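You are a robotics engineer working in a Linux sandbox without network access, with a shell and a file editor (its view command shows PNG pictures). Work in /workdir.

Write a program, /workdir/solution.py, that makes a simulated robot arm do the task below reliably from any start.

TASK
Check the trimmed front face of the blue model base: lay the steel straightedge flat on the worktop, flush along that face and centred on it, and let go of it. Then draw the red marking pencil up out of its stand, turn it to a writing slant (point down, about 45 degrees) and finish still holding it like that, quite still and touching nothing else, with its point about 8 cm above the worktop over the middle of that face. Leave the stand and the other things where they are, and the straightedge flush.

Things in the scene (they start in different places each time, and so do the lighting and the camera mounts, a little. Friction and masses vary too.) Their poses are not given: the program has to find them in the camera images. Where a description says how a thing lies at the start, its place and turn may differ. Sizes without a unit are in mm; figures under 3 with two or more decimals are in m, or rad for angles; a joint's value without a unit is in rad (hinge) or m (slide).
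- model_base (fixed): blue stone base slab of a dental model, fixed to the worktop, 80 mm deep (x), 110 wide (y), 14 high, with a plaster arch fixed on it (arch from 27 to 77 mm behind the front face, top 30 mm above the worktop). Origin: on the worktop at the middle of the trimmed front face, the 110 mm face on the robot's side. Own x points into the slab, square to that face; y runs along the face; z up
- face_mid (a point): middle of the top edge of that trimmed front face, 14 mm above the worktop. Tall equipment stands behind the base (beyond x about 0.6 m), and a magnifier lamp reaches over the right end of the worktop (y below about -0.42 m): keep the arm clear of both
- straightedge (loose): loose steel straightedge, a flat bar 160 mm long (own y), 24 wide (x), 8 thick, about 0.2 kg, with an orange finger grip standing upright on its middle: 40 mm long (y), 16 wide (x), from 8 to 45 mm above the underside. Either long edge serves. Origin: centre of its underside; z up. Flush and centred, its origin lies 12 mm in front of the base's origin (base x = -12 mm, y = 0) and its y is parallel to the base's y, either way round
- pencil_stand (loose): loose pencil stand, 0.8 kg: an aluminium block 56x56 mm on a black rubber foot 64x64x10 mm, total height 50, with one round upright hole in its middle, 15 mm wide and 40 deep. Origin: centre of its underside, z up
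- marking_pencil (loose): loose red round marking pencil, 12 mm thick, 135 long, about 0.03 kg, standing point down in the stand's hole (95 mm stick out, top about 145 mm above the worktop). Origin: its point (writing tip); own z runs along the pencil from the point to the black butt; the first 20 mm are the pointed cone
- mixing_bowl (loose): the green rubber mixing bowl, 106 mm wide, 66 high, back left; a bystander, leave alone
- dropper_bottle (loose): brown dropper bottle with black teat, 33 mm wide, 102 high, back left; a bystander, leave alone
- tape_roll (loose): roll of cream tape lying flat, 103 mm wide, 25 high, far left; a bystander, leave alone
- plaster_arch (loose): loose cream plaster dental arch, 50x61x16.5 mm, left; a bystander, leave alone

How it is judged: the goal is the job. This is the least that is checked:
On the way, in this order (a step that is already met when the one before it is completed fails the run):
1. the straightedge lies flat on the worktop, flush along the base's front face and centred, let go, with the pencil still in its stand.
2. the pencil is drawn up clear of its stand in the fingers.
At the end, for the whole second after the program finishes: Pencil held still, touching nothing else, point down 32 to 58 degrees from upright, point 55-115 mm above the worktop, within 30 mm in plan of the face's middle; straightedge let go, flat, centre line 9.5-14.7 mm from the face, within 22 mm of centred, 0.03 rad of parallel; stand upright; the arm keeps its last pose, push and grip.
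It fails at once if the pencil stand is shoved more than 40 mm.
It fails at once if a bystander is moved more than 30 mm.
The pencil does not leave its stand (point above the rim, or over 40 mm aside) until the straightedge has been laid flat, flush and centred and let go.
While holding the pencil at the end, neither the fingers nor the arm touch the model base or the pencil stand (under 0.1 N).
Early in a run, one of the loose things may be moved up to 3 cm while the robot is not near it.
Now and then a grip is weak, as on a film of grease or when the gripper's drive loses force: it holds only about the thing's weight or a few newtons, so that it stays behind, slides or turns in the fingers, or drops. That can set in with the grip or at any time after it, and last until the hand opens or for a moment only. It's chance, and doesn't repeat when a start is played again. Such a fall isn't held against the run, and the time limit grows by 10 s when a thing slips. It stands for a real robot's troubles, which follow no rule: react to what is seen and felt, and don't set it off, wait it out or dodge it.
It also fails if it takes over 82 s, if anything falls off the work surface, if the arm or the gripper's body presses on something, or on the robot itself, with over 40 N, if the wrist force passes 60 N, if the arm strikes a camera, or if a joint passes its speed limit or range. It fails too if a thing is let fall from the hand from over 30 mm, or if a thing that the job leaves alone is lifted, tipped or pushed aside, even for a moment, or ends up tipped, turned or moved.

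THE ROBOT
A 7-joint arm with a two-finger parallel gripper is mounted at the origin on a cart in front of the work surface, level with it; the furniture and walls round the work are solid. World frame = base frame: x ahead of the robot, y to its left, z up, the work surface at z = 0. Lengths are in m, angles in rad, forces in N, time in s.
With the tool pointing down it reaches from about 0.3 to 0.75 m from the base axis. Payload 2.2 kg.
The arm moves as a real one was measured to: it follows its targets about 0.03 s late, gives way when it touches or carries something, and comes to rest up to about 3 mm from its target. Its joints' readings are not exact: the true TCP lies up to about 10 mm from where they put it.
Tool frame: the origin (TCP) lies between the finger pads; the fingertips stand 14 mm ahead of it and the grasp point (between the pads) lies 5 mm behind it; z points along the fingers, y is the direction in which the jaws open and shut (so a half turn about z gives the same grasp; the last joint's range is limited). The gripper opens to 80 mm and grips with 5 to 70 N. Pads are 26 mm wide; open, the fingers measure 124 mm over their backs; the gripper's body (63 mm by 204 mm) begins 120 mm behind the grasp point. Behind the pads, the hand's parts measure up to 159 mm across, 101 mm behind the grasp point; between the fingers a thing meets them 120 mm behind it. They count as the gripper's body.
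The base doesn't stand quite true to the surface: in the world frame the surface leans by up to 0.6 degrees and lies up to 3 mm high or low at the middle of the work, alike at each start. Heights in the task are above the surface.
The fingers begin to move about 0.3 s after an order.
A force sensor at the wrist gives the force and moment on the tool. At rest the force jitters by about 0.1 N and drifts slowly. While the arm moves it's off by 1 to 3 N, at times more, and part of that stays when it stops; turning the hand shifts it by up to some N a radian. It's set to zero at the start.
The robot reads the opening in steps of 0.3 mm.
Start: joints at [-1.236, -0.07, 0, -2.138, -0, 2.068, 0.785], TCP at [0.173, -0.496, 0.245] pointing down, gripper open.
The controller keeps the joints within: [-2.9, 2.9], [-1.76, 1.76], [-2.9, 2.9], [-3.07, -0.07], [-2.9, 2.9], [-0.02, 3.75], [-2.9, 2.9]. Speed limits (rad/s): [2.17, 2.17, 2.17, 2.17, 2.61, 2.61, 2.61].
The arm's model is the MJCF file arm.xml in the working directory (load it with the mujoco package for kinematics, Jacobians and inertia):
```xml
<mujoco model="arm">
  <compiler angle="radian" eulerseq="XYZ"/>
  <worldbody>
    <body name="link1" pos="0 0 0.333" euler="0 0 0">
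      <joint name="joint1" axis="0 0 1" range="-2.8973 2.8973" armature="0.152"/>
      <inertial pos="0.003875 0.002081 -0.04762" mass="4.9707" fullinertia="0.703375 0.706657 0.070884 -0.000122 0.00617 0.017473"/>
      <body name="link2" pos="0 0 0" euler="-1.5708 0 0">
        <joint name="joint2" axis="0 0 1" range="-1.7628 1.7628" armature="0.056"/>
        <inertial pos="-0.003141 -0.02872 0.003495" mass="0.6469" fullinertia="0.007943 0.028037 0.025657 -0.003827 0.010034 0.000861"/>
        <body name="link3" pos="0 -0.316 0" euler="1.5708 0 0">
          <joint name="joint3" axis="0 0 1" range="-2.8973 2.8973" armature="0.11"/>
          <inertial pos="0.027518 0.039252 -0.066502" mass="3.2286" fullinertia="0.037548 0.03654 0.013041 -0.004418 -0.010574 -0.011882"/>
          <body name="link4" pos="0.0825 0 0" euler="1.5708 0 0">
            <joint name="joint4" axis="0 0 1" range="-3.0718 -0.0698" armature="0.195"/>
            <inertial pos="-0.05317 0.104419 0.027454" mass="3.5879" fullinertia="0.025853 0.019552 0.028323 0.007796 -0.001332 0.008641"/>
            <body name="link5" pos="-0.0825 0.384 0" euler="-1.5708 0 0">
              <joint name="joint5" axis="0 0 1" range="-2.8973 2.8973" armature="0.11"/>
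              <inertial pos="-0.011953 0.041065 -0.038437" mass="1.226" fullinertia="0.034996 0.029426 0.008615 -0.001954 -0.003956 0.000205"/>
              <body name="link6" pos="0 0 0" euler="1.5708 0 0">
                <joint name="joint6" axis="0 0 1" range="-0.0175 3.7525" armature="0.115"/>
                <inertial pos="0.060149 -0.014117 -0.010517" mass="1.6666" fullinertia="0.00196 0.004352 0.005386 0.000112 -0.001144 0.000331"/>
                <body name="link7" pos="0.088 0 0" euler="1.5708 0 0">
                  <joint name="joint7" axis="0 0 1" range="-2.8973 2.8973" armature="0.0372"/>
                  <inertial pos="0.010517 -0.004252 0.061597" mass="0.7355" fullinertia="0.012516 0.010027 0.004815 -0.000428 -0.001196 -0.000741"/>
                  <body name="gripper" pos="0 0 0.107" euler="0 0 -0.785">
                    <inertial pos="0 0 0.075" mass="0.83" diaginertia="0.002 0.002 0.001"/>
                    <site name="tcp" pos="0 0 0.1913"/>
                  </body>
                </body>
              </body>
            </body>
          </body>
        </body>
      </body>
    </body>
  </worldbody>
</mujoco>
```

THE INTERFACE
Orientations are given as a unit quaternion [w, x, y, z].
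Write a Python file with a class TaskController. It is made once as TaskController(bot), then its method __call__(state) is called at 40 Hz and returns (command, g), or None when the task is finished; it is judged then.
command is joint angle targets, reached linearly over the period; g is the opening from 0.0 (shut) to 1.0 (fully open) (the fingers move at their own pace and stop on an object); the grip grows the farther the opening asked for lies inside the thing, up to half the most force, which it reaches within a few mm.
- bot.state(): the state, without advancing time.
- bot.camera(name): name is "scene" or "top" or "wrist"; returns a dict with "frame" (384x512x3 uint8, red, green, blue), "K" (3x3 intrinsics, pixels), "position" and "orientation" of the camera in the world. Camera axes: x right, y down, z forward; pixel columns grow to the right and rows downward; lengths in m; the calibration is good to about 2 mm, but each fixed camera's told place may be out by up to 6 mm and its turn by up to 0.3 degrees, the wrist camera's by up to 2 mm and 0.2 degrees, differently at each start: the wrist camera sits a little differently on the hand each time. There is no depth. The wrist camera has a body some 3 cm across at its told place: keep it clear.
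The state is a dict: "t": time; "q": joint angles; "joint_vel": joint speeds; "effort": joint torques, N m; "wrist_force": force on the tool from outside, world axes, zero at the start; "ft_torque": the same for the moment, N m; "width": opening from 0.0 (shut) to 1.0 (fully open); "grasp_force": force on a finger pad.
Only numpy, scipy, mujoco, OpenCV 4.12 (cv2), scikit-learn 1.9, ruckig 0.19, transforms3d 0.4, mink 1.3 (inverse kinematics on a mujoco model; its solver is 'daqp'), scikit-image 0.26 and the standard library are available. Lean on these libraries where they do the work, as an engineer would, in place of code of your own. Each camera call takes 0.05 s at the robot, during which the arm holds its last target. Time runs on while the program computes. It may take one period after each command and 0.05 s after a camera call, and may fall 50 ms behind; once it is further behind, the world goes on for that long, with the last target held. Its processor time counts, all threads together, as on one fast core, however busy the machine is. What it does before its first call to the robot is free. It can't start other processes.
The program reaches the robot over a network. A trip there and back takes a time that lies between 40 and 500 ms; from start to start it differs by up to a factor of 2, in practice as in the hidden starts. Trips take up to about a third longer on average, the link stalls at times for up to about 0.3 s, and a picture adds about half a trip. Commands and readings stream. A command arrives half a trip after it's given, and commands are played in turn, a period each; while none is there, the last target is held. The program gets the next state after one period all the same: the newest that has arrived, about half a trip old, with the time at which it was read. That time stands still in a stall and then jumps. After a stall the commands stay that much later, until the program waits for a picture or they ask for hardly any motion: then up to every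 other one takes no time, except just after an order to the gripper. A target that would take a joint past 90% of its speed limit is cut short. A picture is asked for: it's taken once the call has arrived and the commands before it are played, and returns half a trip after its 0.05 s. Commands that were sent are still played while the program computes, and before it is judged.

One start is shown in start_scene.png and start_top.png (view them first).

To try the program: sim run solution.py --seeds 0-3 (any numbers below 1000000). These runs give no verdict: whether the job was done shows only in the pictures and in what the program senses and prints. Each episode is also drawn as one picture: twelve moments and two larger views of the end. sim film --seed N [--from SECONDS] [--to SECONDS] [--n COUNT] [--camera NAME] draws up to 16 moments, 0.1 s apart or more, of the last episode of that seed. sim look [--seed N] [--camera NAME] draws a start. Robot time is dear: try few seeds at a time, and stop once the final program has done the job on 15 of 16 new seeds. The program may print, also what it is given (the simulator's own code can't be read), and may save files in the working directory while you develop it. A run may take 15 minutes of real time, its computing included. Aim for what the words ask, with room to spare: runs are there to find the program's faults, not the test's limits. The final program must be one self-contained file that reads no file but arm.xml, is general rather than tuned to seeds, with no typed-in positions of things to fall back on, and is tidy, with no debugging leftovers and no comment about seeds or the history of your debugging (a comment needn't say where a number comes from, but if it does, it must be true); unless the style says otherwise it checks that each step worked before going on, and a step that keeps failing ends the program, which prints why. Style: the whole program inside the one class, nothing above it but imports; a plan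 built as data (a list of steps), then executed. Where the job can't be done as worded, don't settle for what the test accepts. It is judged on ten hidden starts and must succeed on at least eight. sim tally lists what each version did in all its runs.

View /workdir/start_scene.png

View /workdir/start_top.png

```bash
cd /workdir; ls -la; sim --help; sim run --help; sim look --help; sim film --help; nproc; which python python3
```

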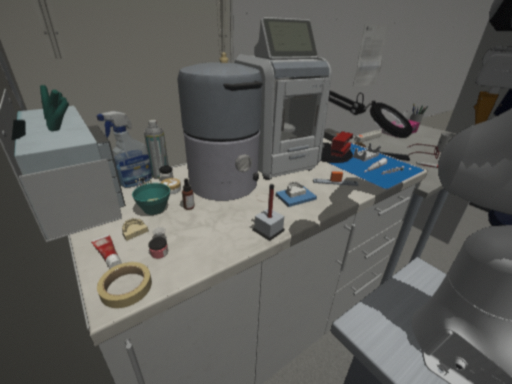

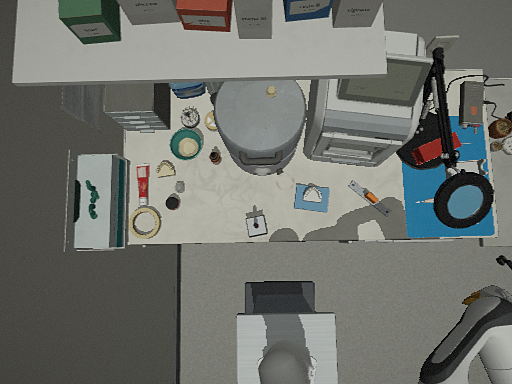

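```text
total 576
drwxr-xr-x  3 agent agent   4096 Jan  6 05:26 .
drwxr-xr-x 23 root  root    4096 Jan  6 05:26 ..
-rw-r--r--  1 agent agent   2534 Jan  1  1970 arm.xml
drwxr-xr-x  2 agent agent   4096 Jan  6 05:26 pics
-rw-r--r--  1 agent agent 239890 Jan  1  1970 start_scene.png
-rw-r--r--  1 agent agent 328753 Jan  1  1970 start_top.png
usage: sim [-h] {run,look,film,tally} ...

positional arguments:
  {run,look,film,tally}

options:
  -h, --help            show this help message and exit
usage: sim run [-h] [--seeds SEEDS] [--film] program

positional arguments:
  program

options:
  -h, --help     show this help message and exit
  --seeds SEEDS
  --film
usage: sim look [-h] [--seed SEED] [--camera CAMERA]

options:
  -h, --help       show this help message and exit
  --seed SEED
  --camera CAMERA
usage: sim film [-h] [--seed SEED] [--from START] [--to STOP] [--n N]
                [--camera CAMERA]

options:
  -h, --help       show this help message and exit
  --seed SEED
  --from START
  --to STOP
  --n N
  --camera CAMERA
4
/bin/python
/bin/python3
```

```bash
cd /workdir; for s in 0 1 2 3 4 5 6 7; do sim look --seed $s --camera top; done; sim look --seed 0 --camera wrist; sim look --seed 0 --camera scene; ls pics; sim tally
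```

```text
picture: /workdir/pics/look_1.png
picture: /workdir/pics/look_2.png
picture: /workdir/pics/look_3.png
picture: /workdir/pics/look_4.png
picture: /workdir/pics/look_5.png
picture: /workdir/pics/look_6.png
picture: /workdir/pics/look_7.png
picture: /workdir/pics/look_8.png
picture: /workdir/pics/look_9.png
picture: /workdir/pics/look_10.png
look_1.png
look_10.png
look_2.png
look_3.png
look_4.png
look_5.png
look_6.png
look_7.png
look_8.png
look_9.png
no runs yet
```

```bash
cd /workdir; python -c "
import cv2,numpy as np
ims=[cv2.imread(f'pics/look_{i}.png') for i in range(1,9)]
print(ims[0].shape)
s=ims[0].shape[1]/512
c=[cv2.resize(i[int(120*s):int(260*s),int(200*s):int(450*s)],(875,490),interpolation=cv2.INTER_CUBIC) for i in ims]
cv2.imwrite('pics/m.png',np.vstack([np.hstack(c[i:i+2]) for i in range(0,8,2)]))"
```

View /workdir/pics/m.png

View /workdir/pics/look_9.png

```text
(384, 512, 3)
```

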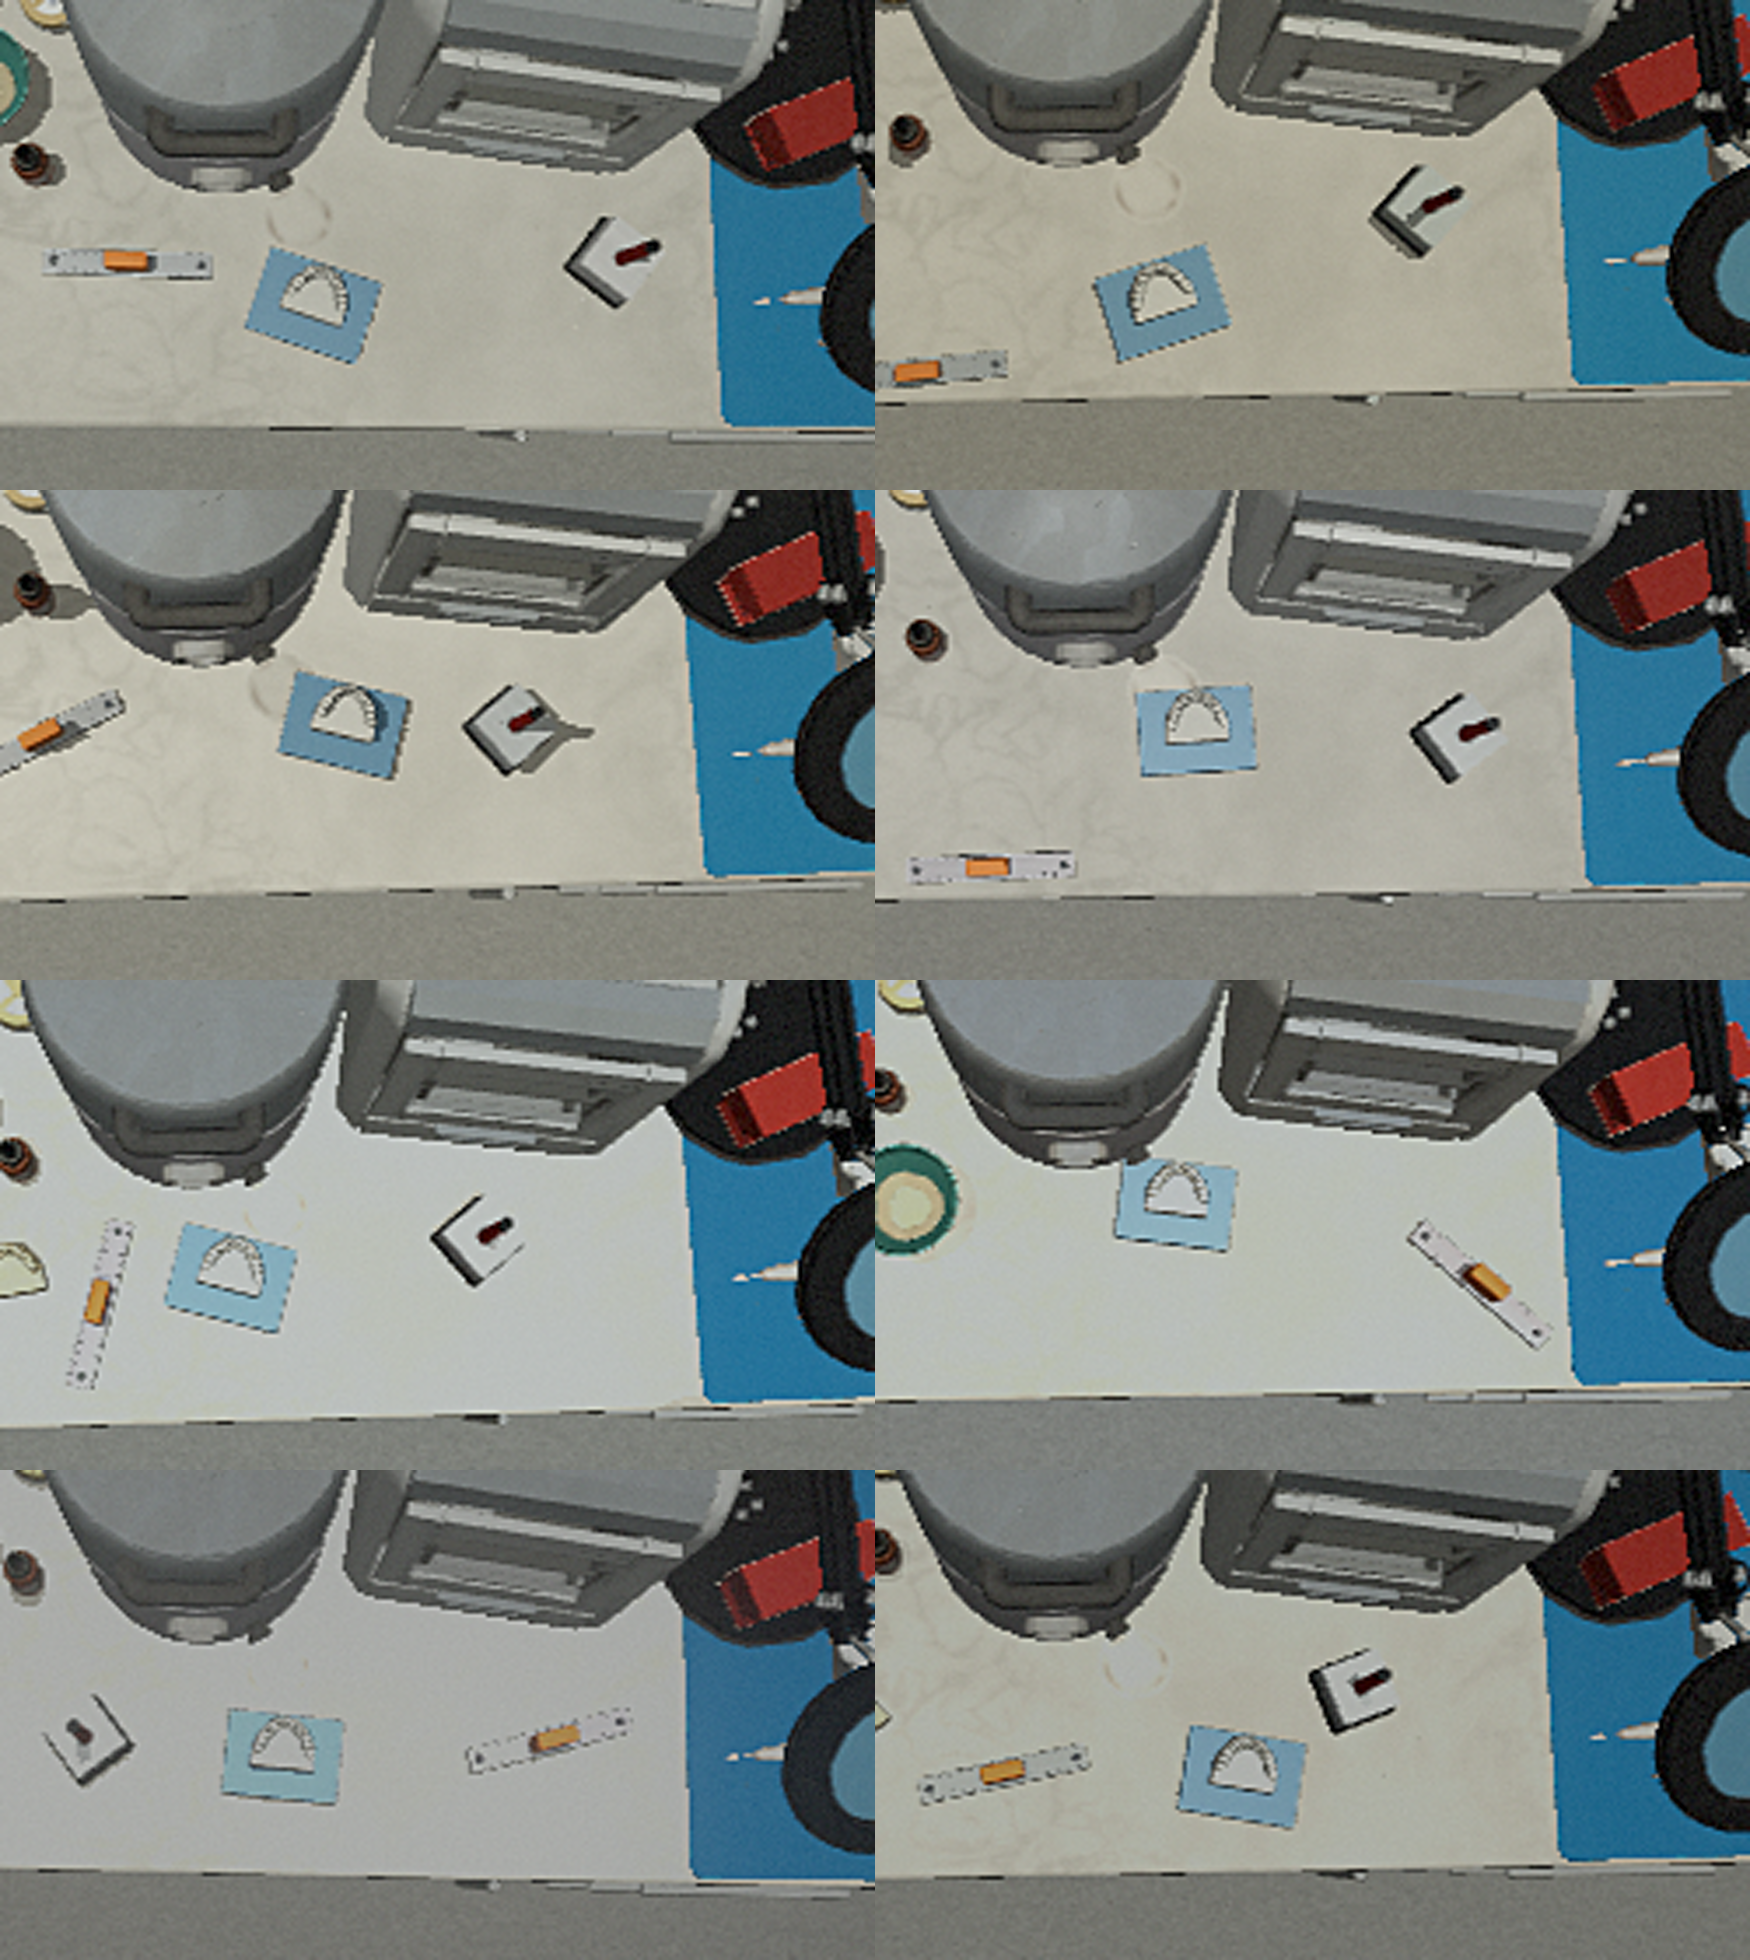

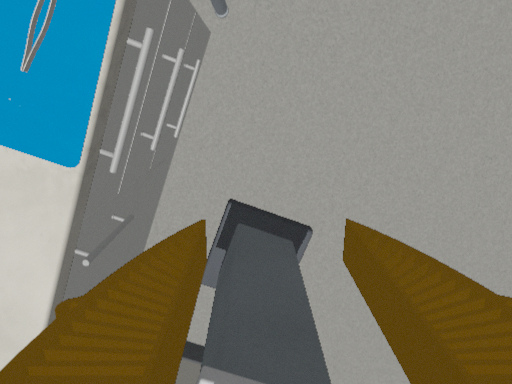

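```bash
cd /workdir; mkdir -p d; cat > p0.py <<'E'
import numpy as np, pickle, mujoco
from scipy.spatial.transform import Rotation as Ro
class TaskController:
    def __init__(s,bot):
        s.bot=bot
        s.m=mujoco.MjModel.from_xml_path('arm.xml'); s.d=mujoco.MjData(s.m)
    def __call__(s,st):
        np.set_printoptions(precision=4,suppress=True)
        print(st)
        s.d.qpos[:]=st['q']; mujoco.mj_kinematics(s.m,s.d)
        p=s.d.site_xpos[0];R=s.d.site_xmat[0].reshape(3,3)
        print(p,R)
        o={}
        for n in ('top','scene','wrist'):
            c=s.bot.camera(n); o[n]=c
            Rc=Ro.from_quat(c['orientation'],scalar_first=True).as_matrix()
            print(n,s.bot.state()['t'],list(c),c['K'],c['position'],Rc,sep='\n')
        print(R.T@(c['position']-p),R.T@Rc)
        pickle.dump(o,open('d/p0.pkl','wb'))
        return None
E
sim run p0.py --seeds 0
```

```text
seed 0: ran (1.99 s)
  peaks (forces smoothed over 0.04 s; joint_speed as a share of its limit): {'wrist_N': 0.03, 'joint_speed': 0.0}
  printed:
    {'t': 0.0, 'q': array([-1.236 , -0.0703,  0.    , -2.1401,  0.    ,  2.068 ,  0.785 ]), 'joint_vel': array([-0.0025, -0.0016, -0.0019, -0.0003,  0.0012,  0.0037,  0.0005]), 'effort': array([  0.1613, -28.2501,   0.1156,  23.6094,   0.5557,   2.6929,
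             0.0959]), 'wrist_force': array([0., 0., 0.]), 'ft_torque': array([-0.0032, -0.0021, -0.0049]), 'grasp_force': 0.0, 'width': 1.0013043478260868}
    [ 0.1723 -0.4951  0.2442] [[ 0.3286 -0.9445 -0.0006]
     [-0.9445 -0.3286  0.0017]
     [-0.0018 -0.     -1.    ]]
    top
    0.1667
    ['frame', 'K', 'position', 'orientation']
    [[405.762    0.     262.2605]
     [  0.     405.762  182.4733]
     [  0.       0.       1.    ]]
    [0.414  0.0652 1.3506]
    [[ 0.0027 -0.9924  0.123 ]
     [-1.     -0.0027  0.0001]
     [ 0.0002 -0.123  -0.9924]]
    scene
    0.3917
    ['frame', 'K', 'position', 'orientation']
    [[275.2038   0.     251.5632]
     [  0.     275.2038 190.8283]
     [  0.       0.       1.    ]]
    [-0.0217  0.4558  0.4808]
    [[-0.6092 -0.4071  0.6805]
     [-0.7927  0.3357 -0.5088]
     [-0.0213 -0.8495 -0.5272]]
    wrist
    0.625
    ['frame', 'K', 'position', 'orientation']
    [[342.7698   0.     251.2656]
     [  0.     342.7698 189.9979]
     [  0.       0.       1.    ]]
    [ 0.2114 -0.5665  0.4138]
    [[-0.9445 -0.3156 -0.091 ]
     [-0.3285  0.9086  0.2578]
     [ 0.0013  0.2734 -0.9619]]
    [ 0.0799 -0.0135 -0.1698] [[-0.0001 -0.9624 -0.2716]
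     [ 1.     -0.0004  0.0012]
     [-0.0013 -0.2716  0.9624]]
1 run
```

```bash
cd /workdir; cat > u.py <<'E'
import numpy as np,cv2,pickle
from scipy.spatial.transform import Rotation as Ro
def RR(c): return Ro.from_quat(c['orientation'],scalar_first=True).as_matrix()
def proj(c,P):
    q=(np.asarray(P,float)-c['position'])@RR(c)@np.array(c['K']).T
    return q[...,:2]/q[...,2:]
def ray(c,uv): return RR(c)@np.linalg.solve(c['K'],[*uv,1])
def tri(*a):
    A=0;b=0
    for c,uv in a:
        r=ray(c,uv);r/=np.linalg.norm(r);M=np.eye(3)-np.outer(r,r);A=A+M;b=b+M@c['position']
    return np.linalg.solve(A,b)
E
python -c "
from u import *
o=pickle.load(open('d/p0.pkl','rb'))
out=[]
for n,(a,b,c_,d) in (('top',(50,260,120,500)),('scene',(0,270,100,480))):
    c=o[n];im=cv2.resize(c['frame'][a:b,c_:d,::-1],None,fx=4,fy=4,interpolation=cv2.INTER_CUBIC)
    f=lambda P:tuple(((proj(c,P)-[c_,a]+.5)*4).astype(int))
    for x in np.arange(.3,.71,.1): cv2.line(im,f([x,-.5,0]),f([x,.5,0]),(0,0,255));cv2.putText(im,'%.1f'%x,f([x,0,0]),0,.5,(0,0,255))
    for y in np.arange(-.5,.51,.1): cv2.line(im,f([.3,y,0]),f([.7,y,0]),(0,0,255));cv2.putText(im,'%.1f'%y,f([.33,y,0]),0,.5,(0,0,255))
    out.append(im)
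cv2.imwrite('pics/m.png',np.vstack(out))
"
```

View /workdir/pics/m.png

```bash
cd /workdir; for s in $(seq 8 39); do sim look --seed $s --camera top >/dev/null; done; python -c "
import cv2,numpy as np
ims=[cv2.imread(f'pics/look_{i}.png') for i in range(11,43)]
c=[cv2.resize(i[140:255,150:430],None,fx=1.7,fy=1.7,interpolation=cv2.INTER_CUBIC) for i in ims]
cv2.imwrite('pics/m2.png',np.vstack([np.hstack(c[i:i+4]) for i in range(0,32,4)]))"
```

View /workdir/pics/m2.png

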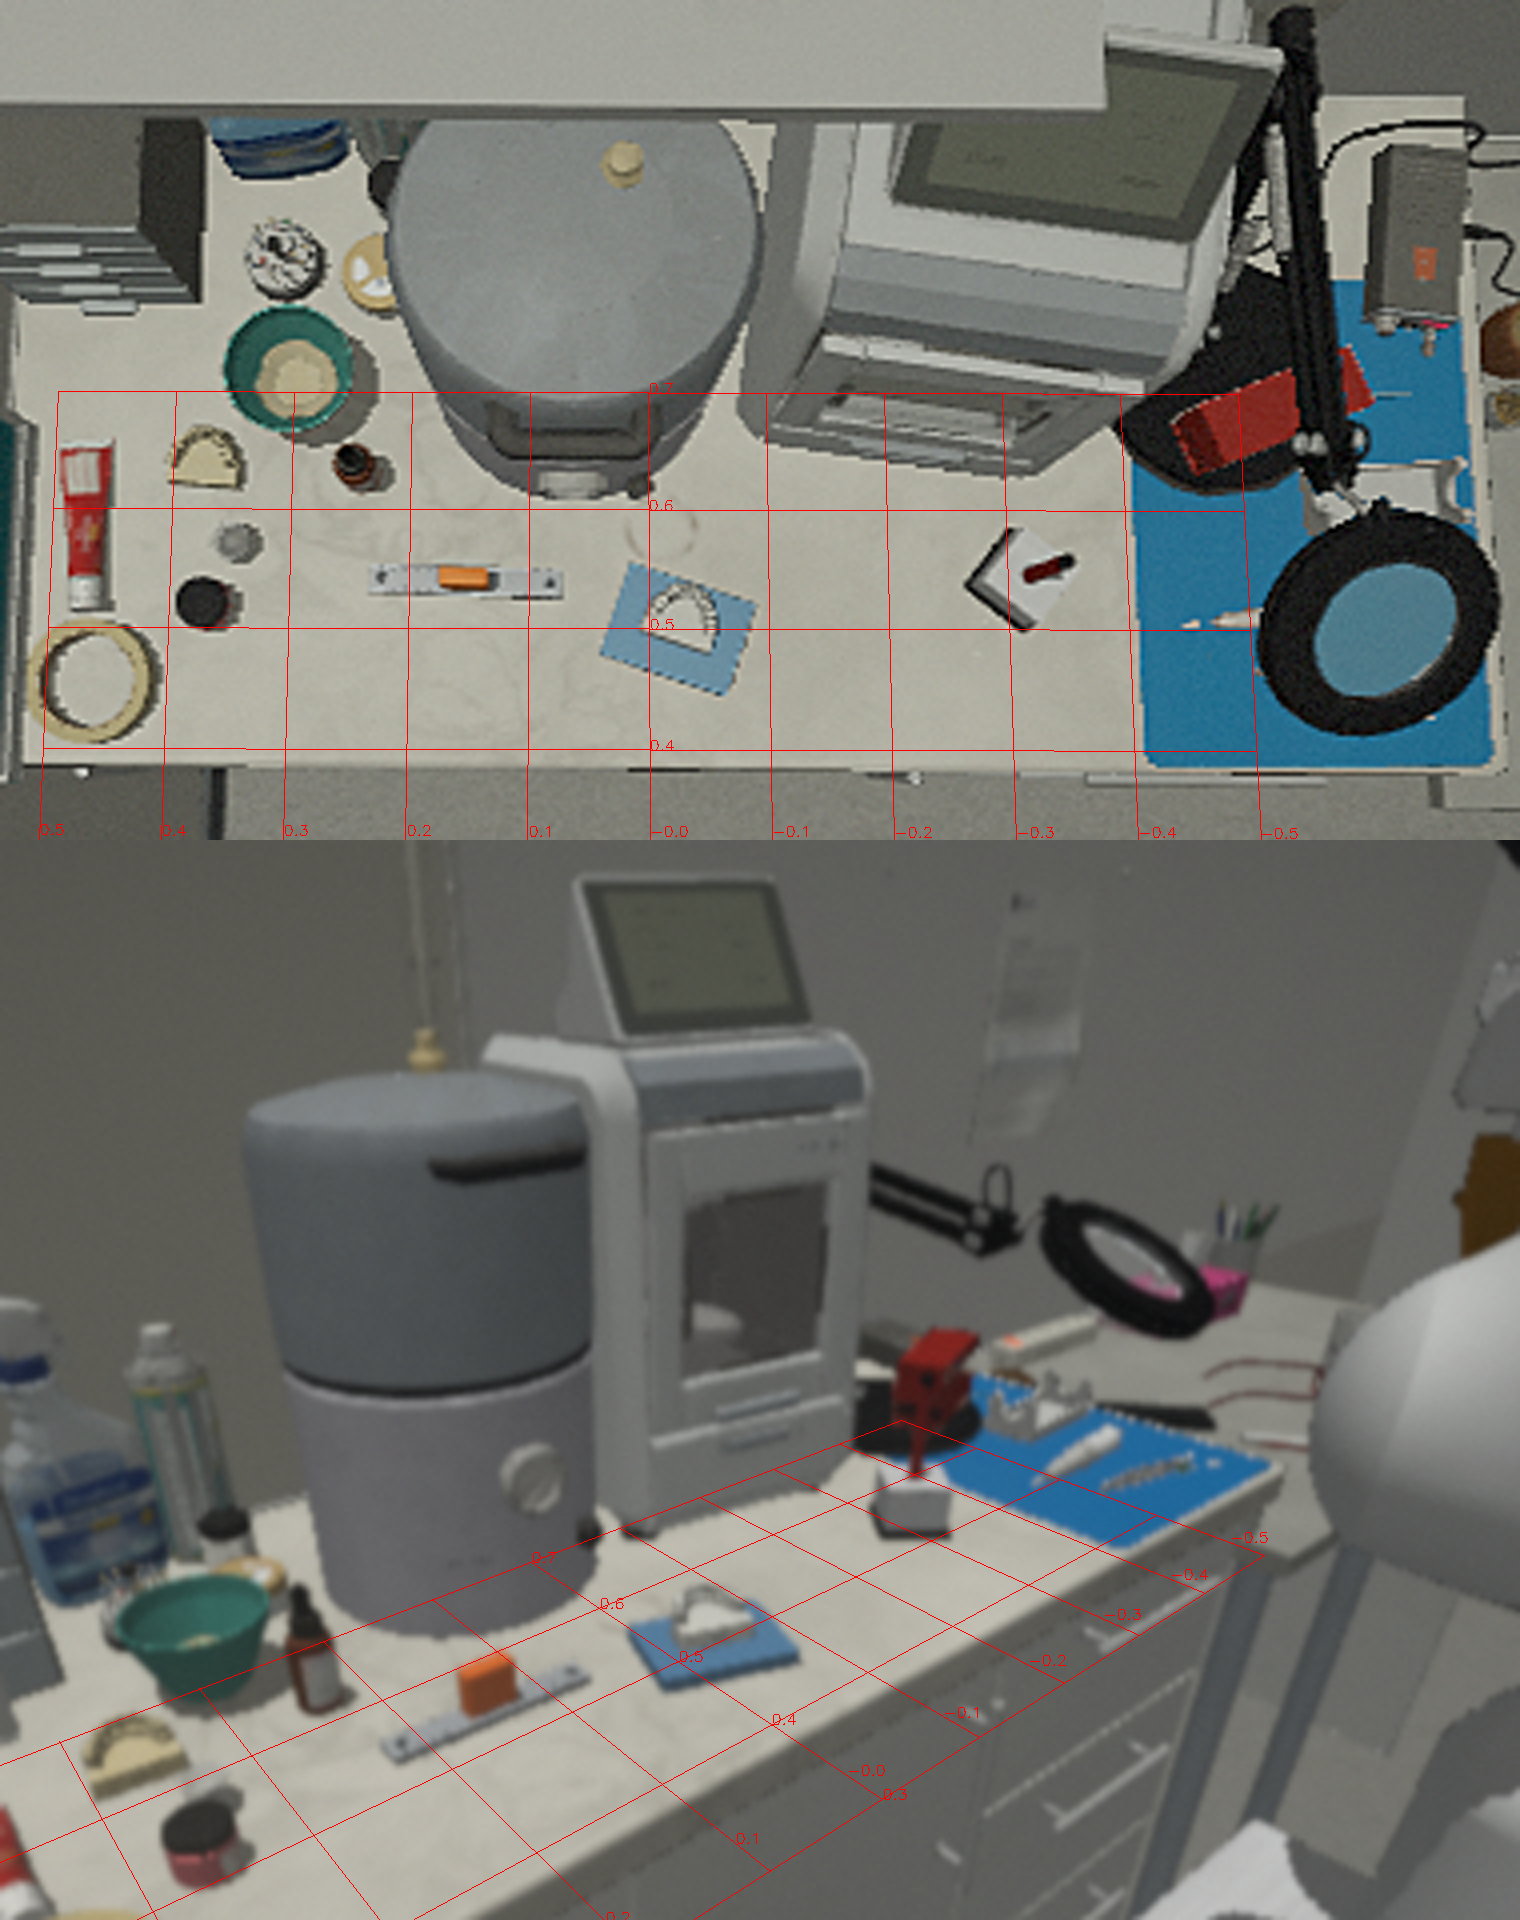

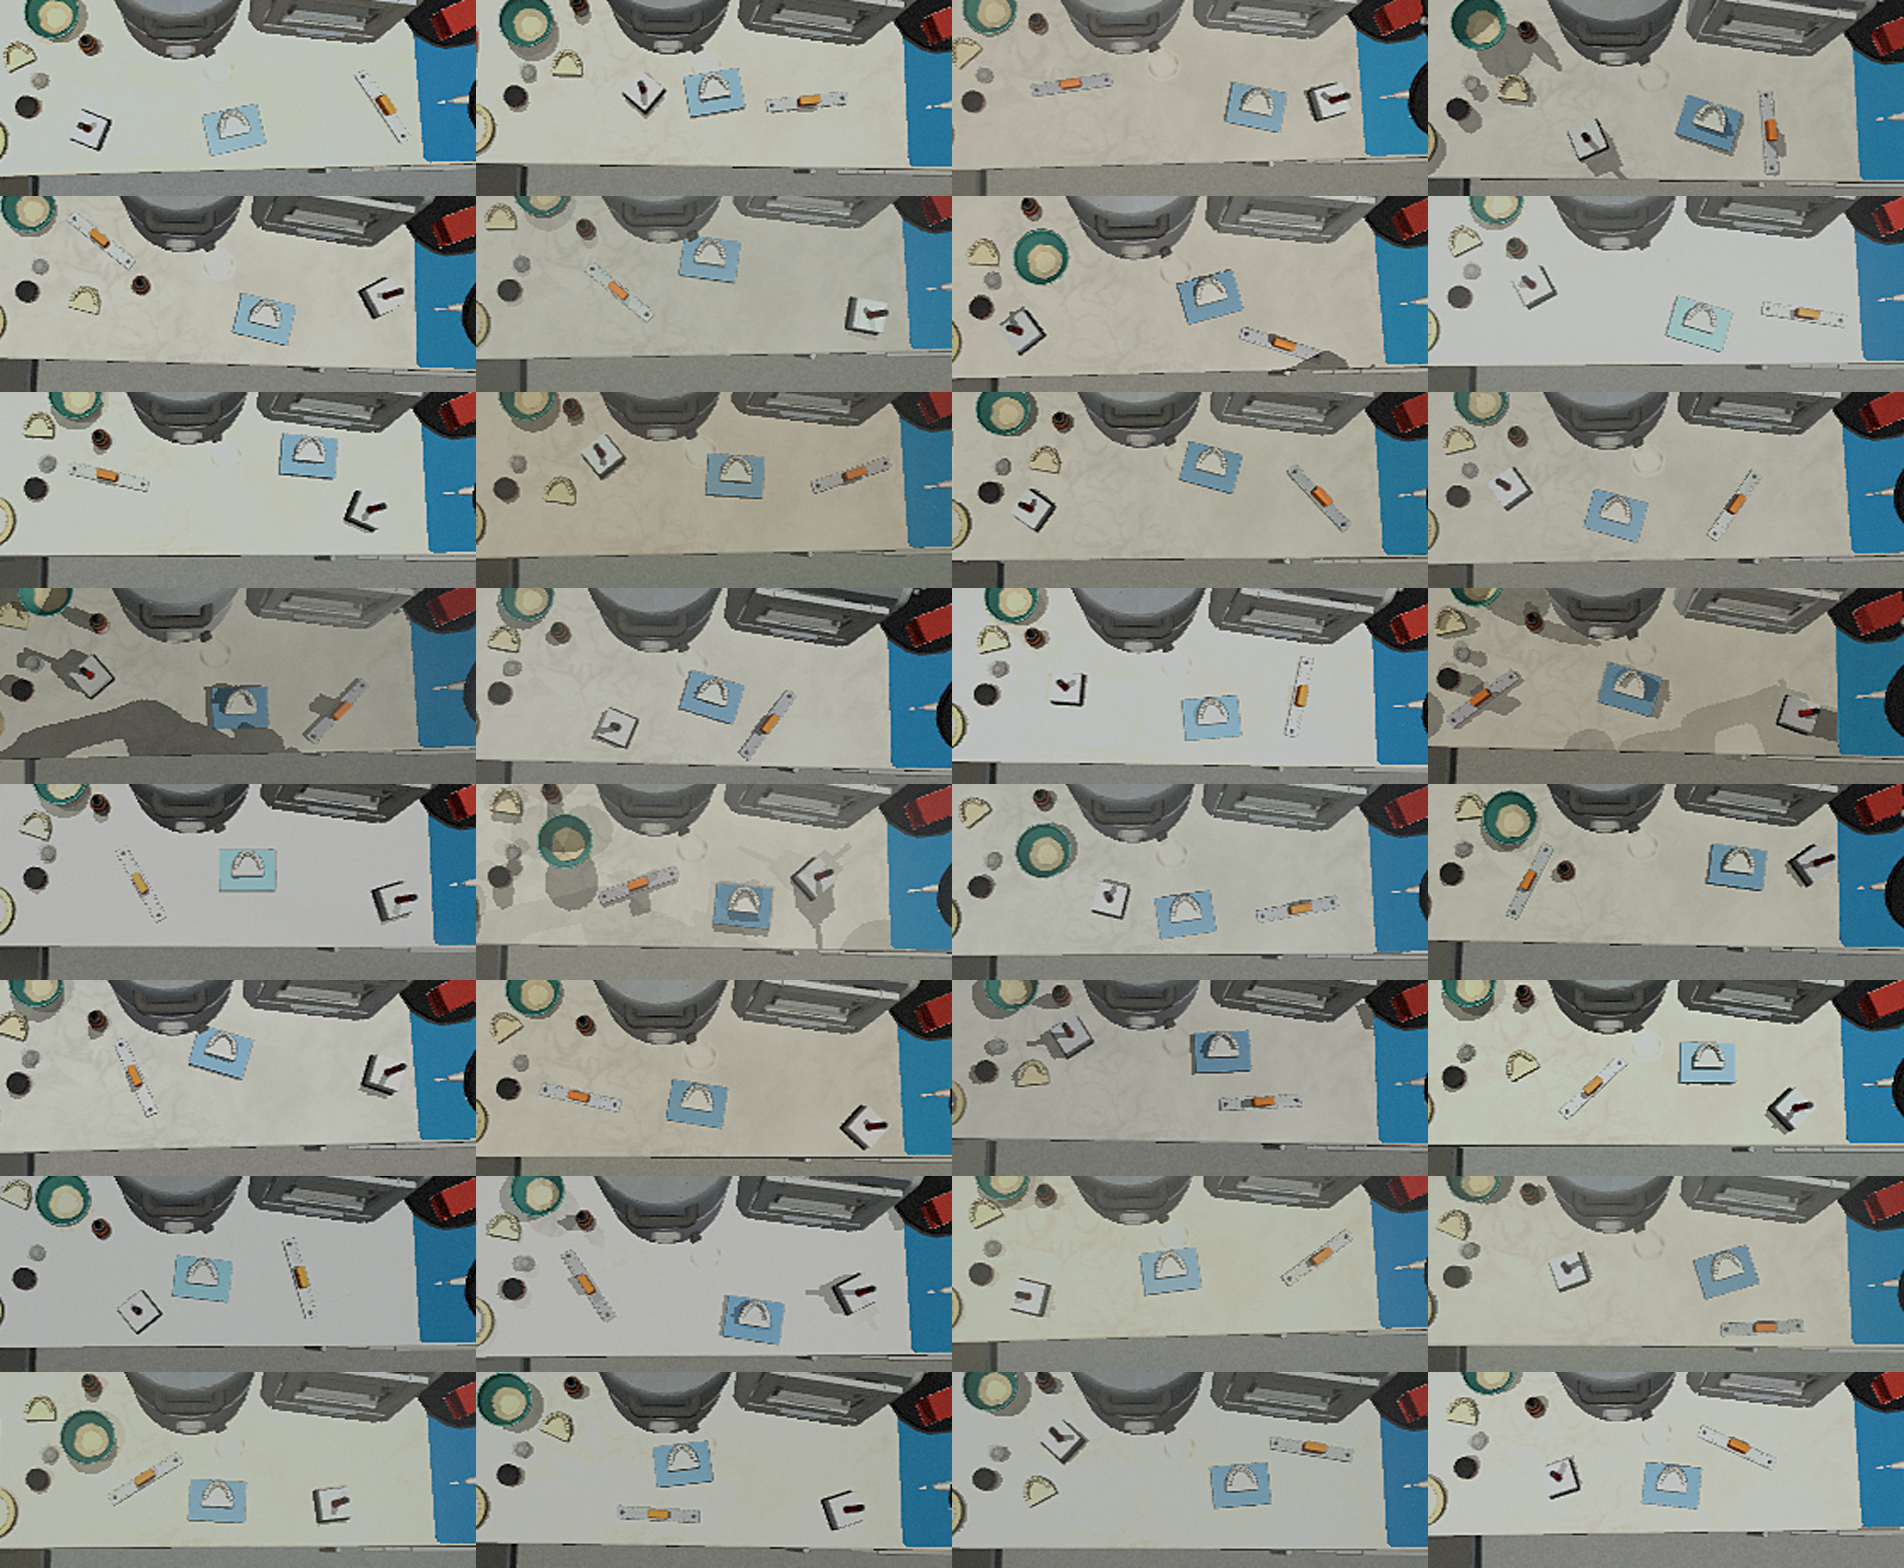

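```bash
cd /workdir; python -c "
from u import *
np.set_printoptions(precision=3,suppress=True)
o=pickle.load(open('d/p0.pkl','rb'))
T=lambda u,v:(o['top'],(u/4+120-.5,v/4+50-.5)); S=lambda u,v:(o['scene'],(u/4+100-.5,(v-840)/4-.5))
for n,a,b in [('knob',(622,163),(425,1045)),('hl',(495,440),(450,1178)),('hr',(645,443),(585,1160)),('gauge',(570,490),(540,1480)),('lamp',(1380,620),(1125,1268)),('ftl',(830,305),(640,1105)),('ftr',(1155,350),(865,1095)),('fbl',(790,430),(655,1445)),('jar',(203,602),(198,1830)),('valve',(638,488),(590,1530)),('lampj',(1330,445),(985,1230))]: print(n,tri(T(*a),S(*b)))
out=[]
def cyl(x,y,r,z0,z1):
    t=np.linspace(0,6.283,40);return [np.c_[x+r*np.cos(t),y+r*np.sin(t),0*t+z] for z in (z0,z1)]
L=cyl(.74,.06,.122,0,.37)+cyl(.49,-.51,.085,.19,.26)
for n,(a,b,c_,d) in (('top',(50,260,120,500)),('scene',(0,270,100,480))):
    c=o[n];im=cv2.resize(c['frame'][a:b,c_:d,::-1],None,fx=3,fy=3,interpolation=cv2.INTER_CUBIC)
    for l in L: cv2.polylines(im,[((proj(c,l)-[c_,a]+.5)*3).astype(np.int32)],False,(0,0,255))
    out.append(im)
cv2.imwrite('pics/m.png',np.vstack(out))
"; python -c "
import mink,ruckig,mujoco;print(mujoco.__version__)"
```

View /workdir/pics/m.png

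```text
knob [0.752 0.032 0.41 ]
hl [0.594 0.11  0.352]
hr [0.59  0.015 0.351]
gauge [0.593 0.062 0.138]
lamp [ 0.491 -0.507  0.208]
ftl [ 0.675 -0.1    0.365]
ftr [ 0.646 -0.308  0.355]
fbl [ 0.651 -0.104  0.099]
jar [0.518 0.363 0.028]
valve [0.605 0.009 0.074]
lampj [ 0.614 -0.47   0.227]
3.10.0
```

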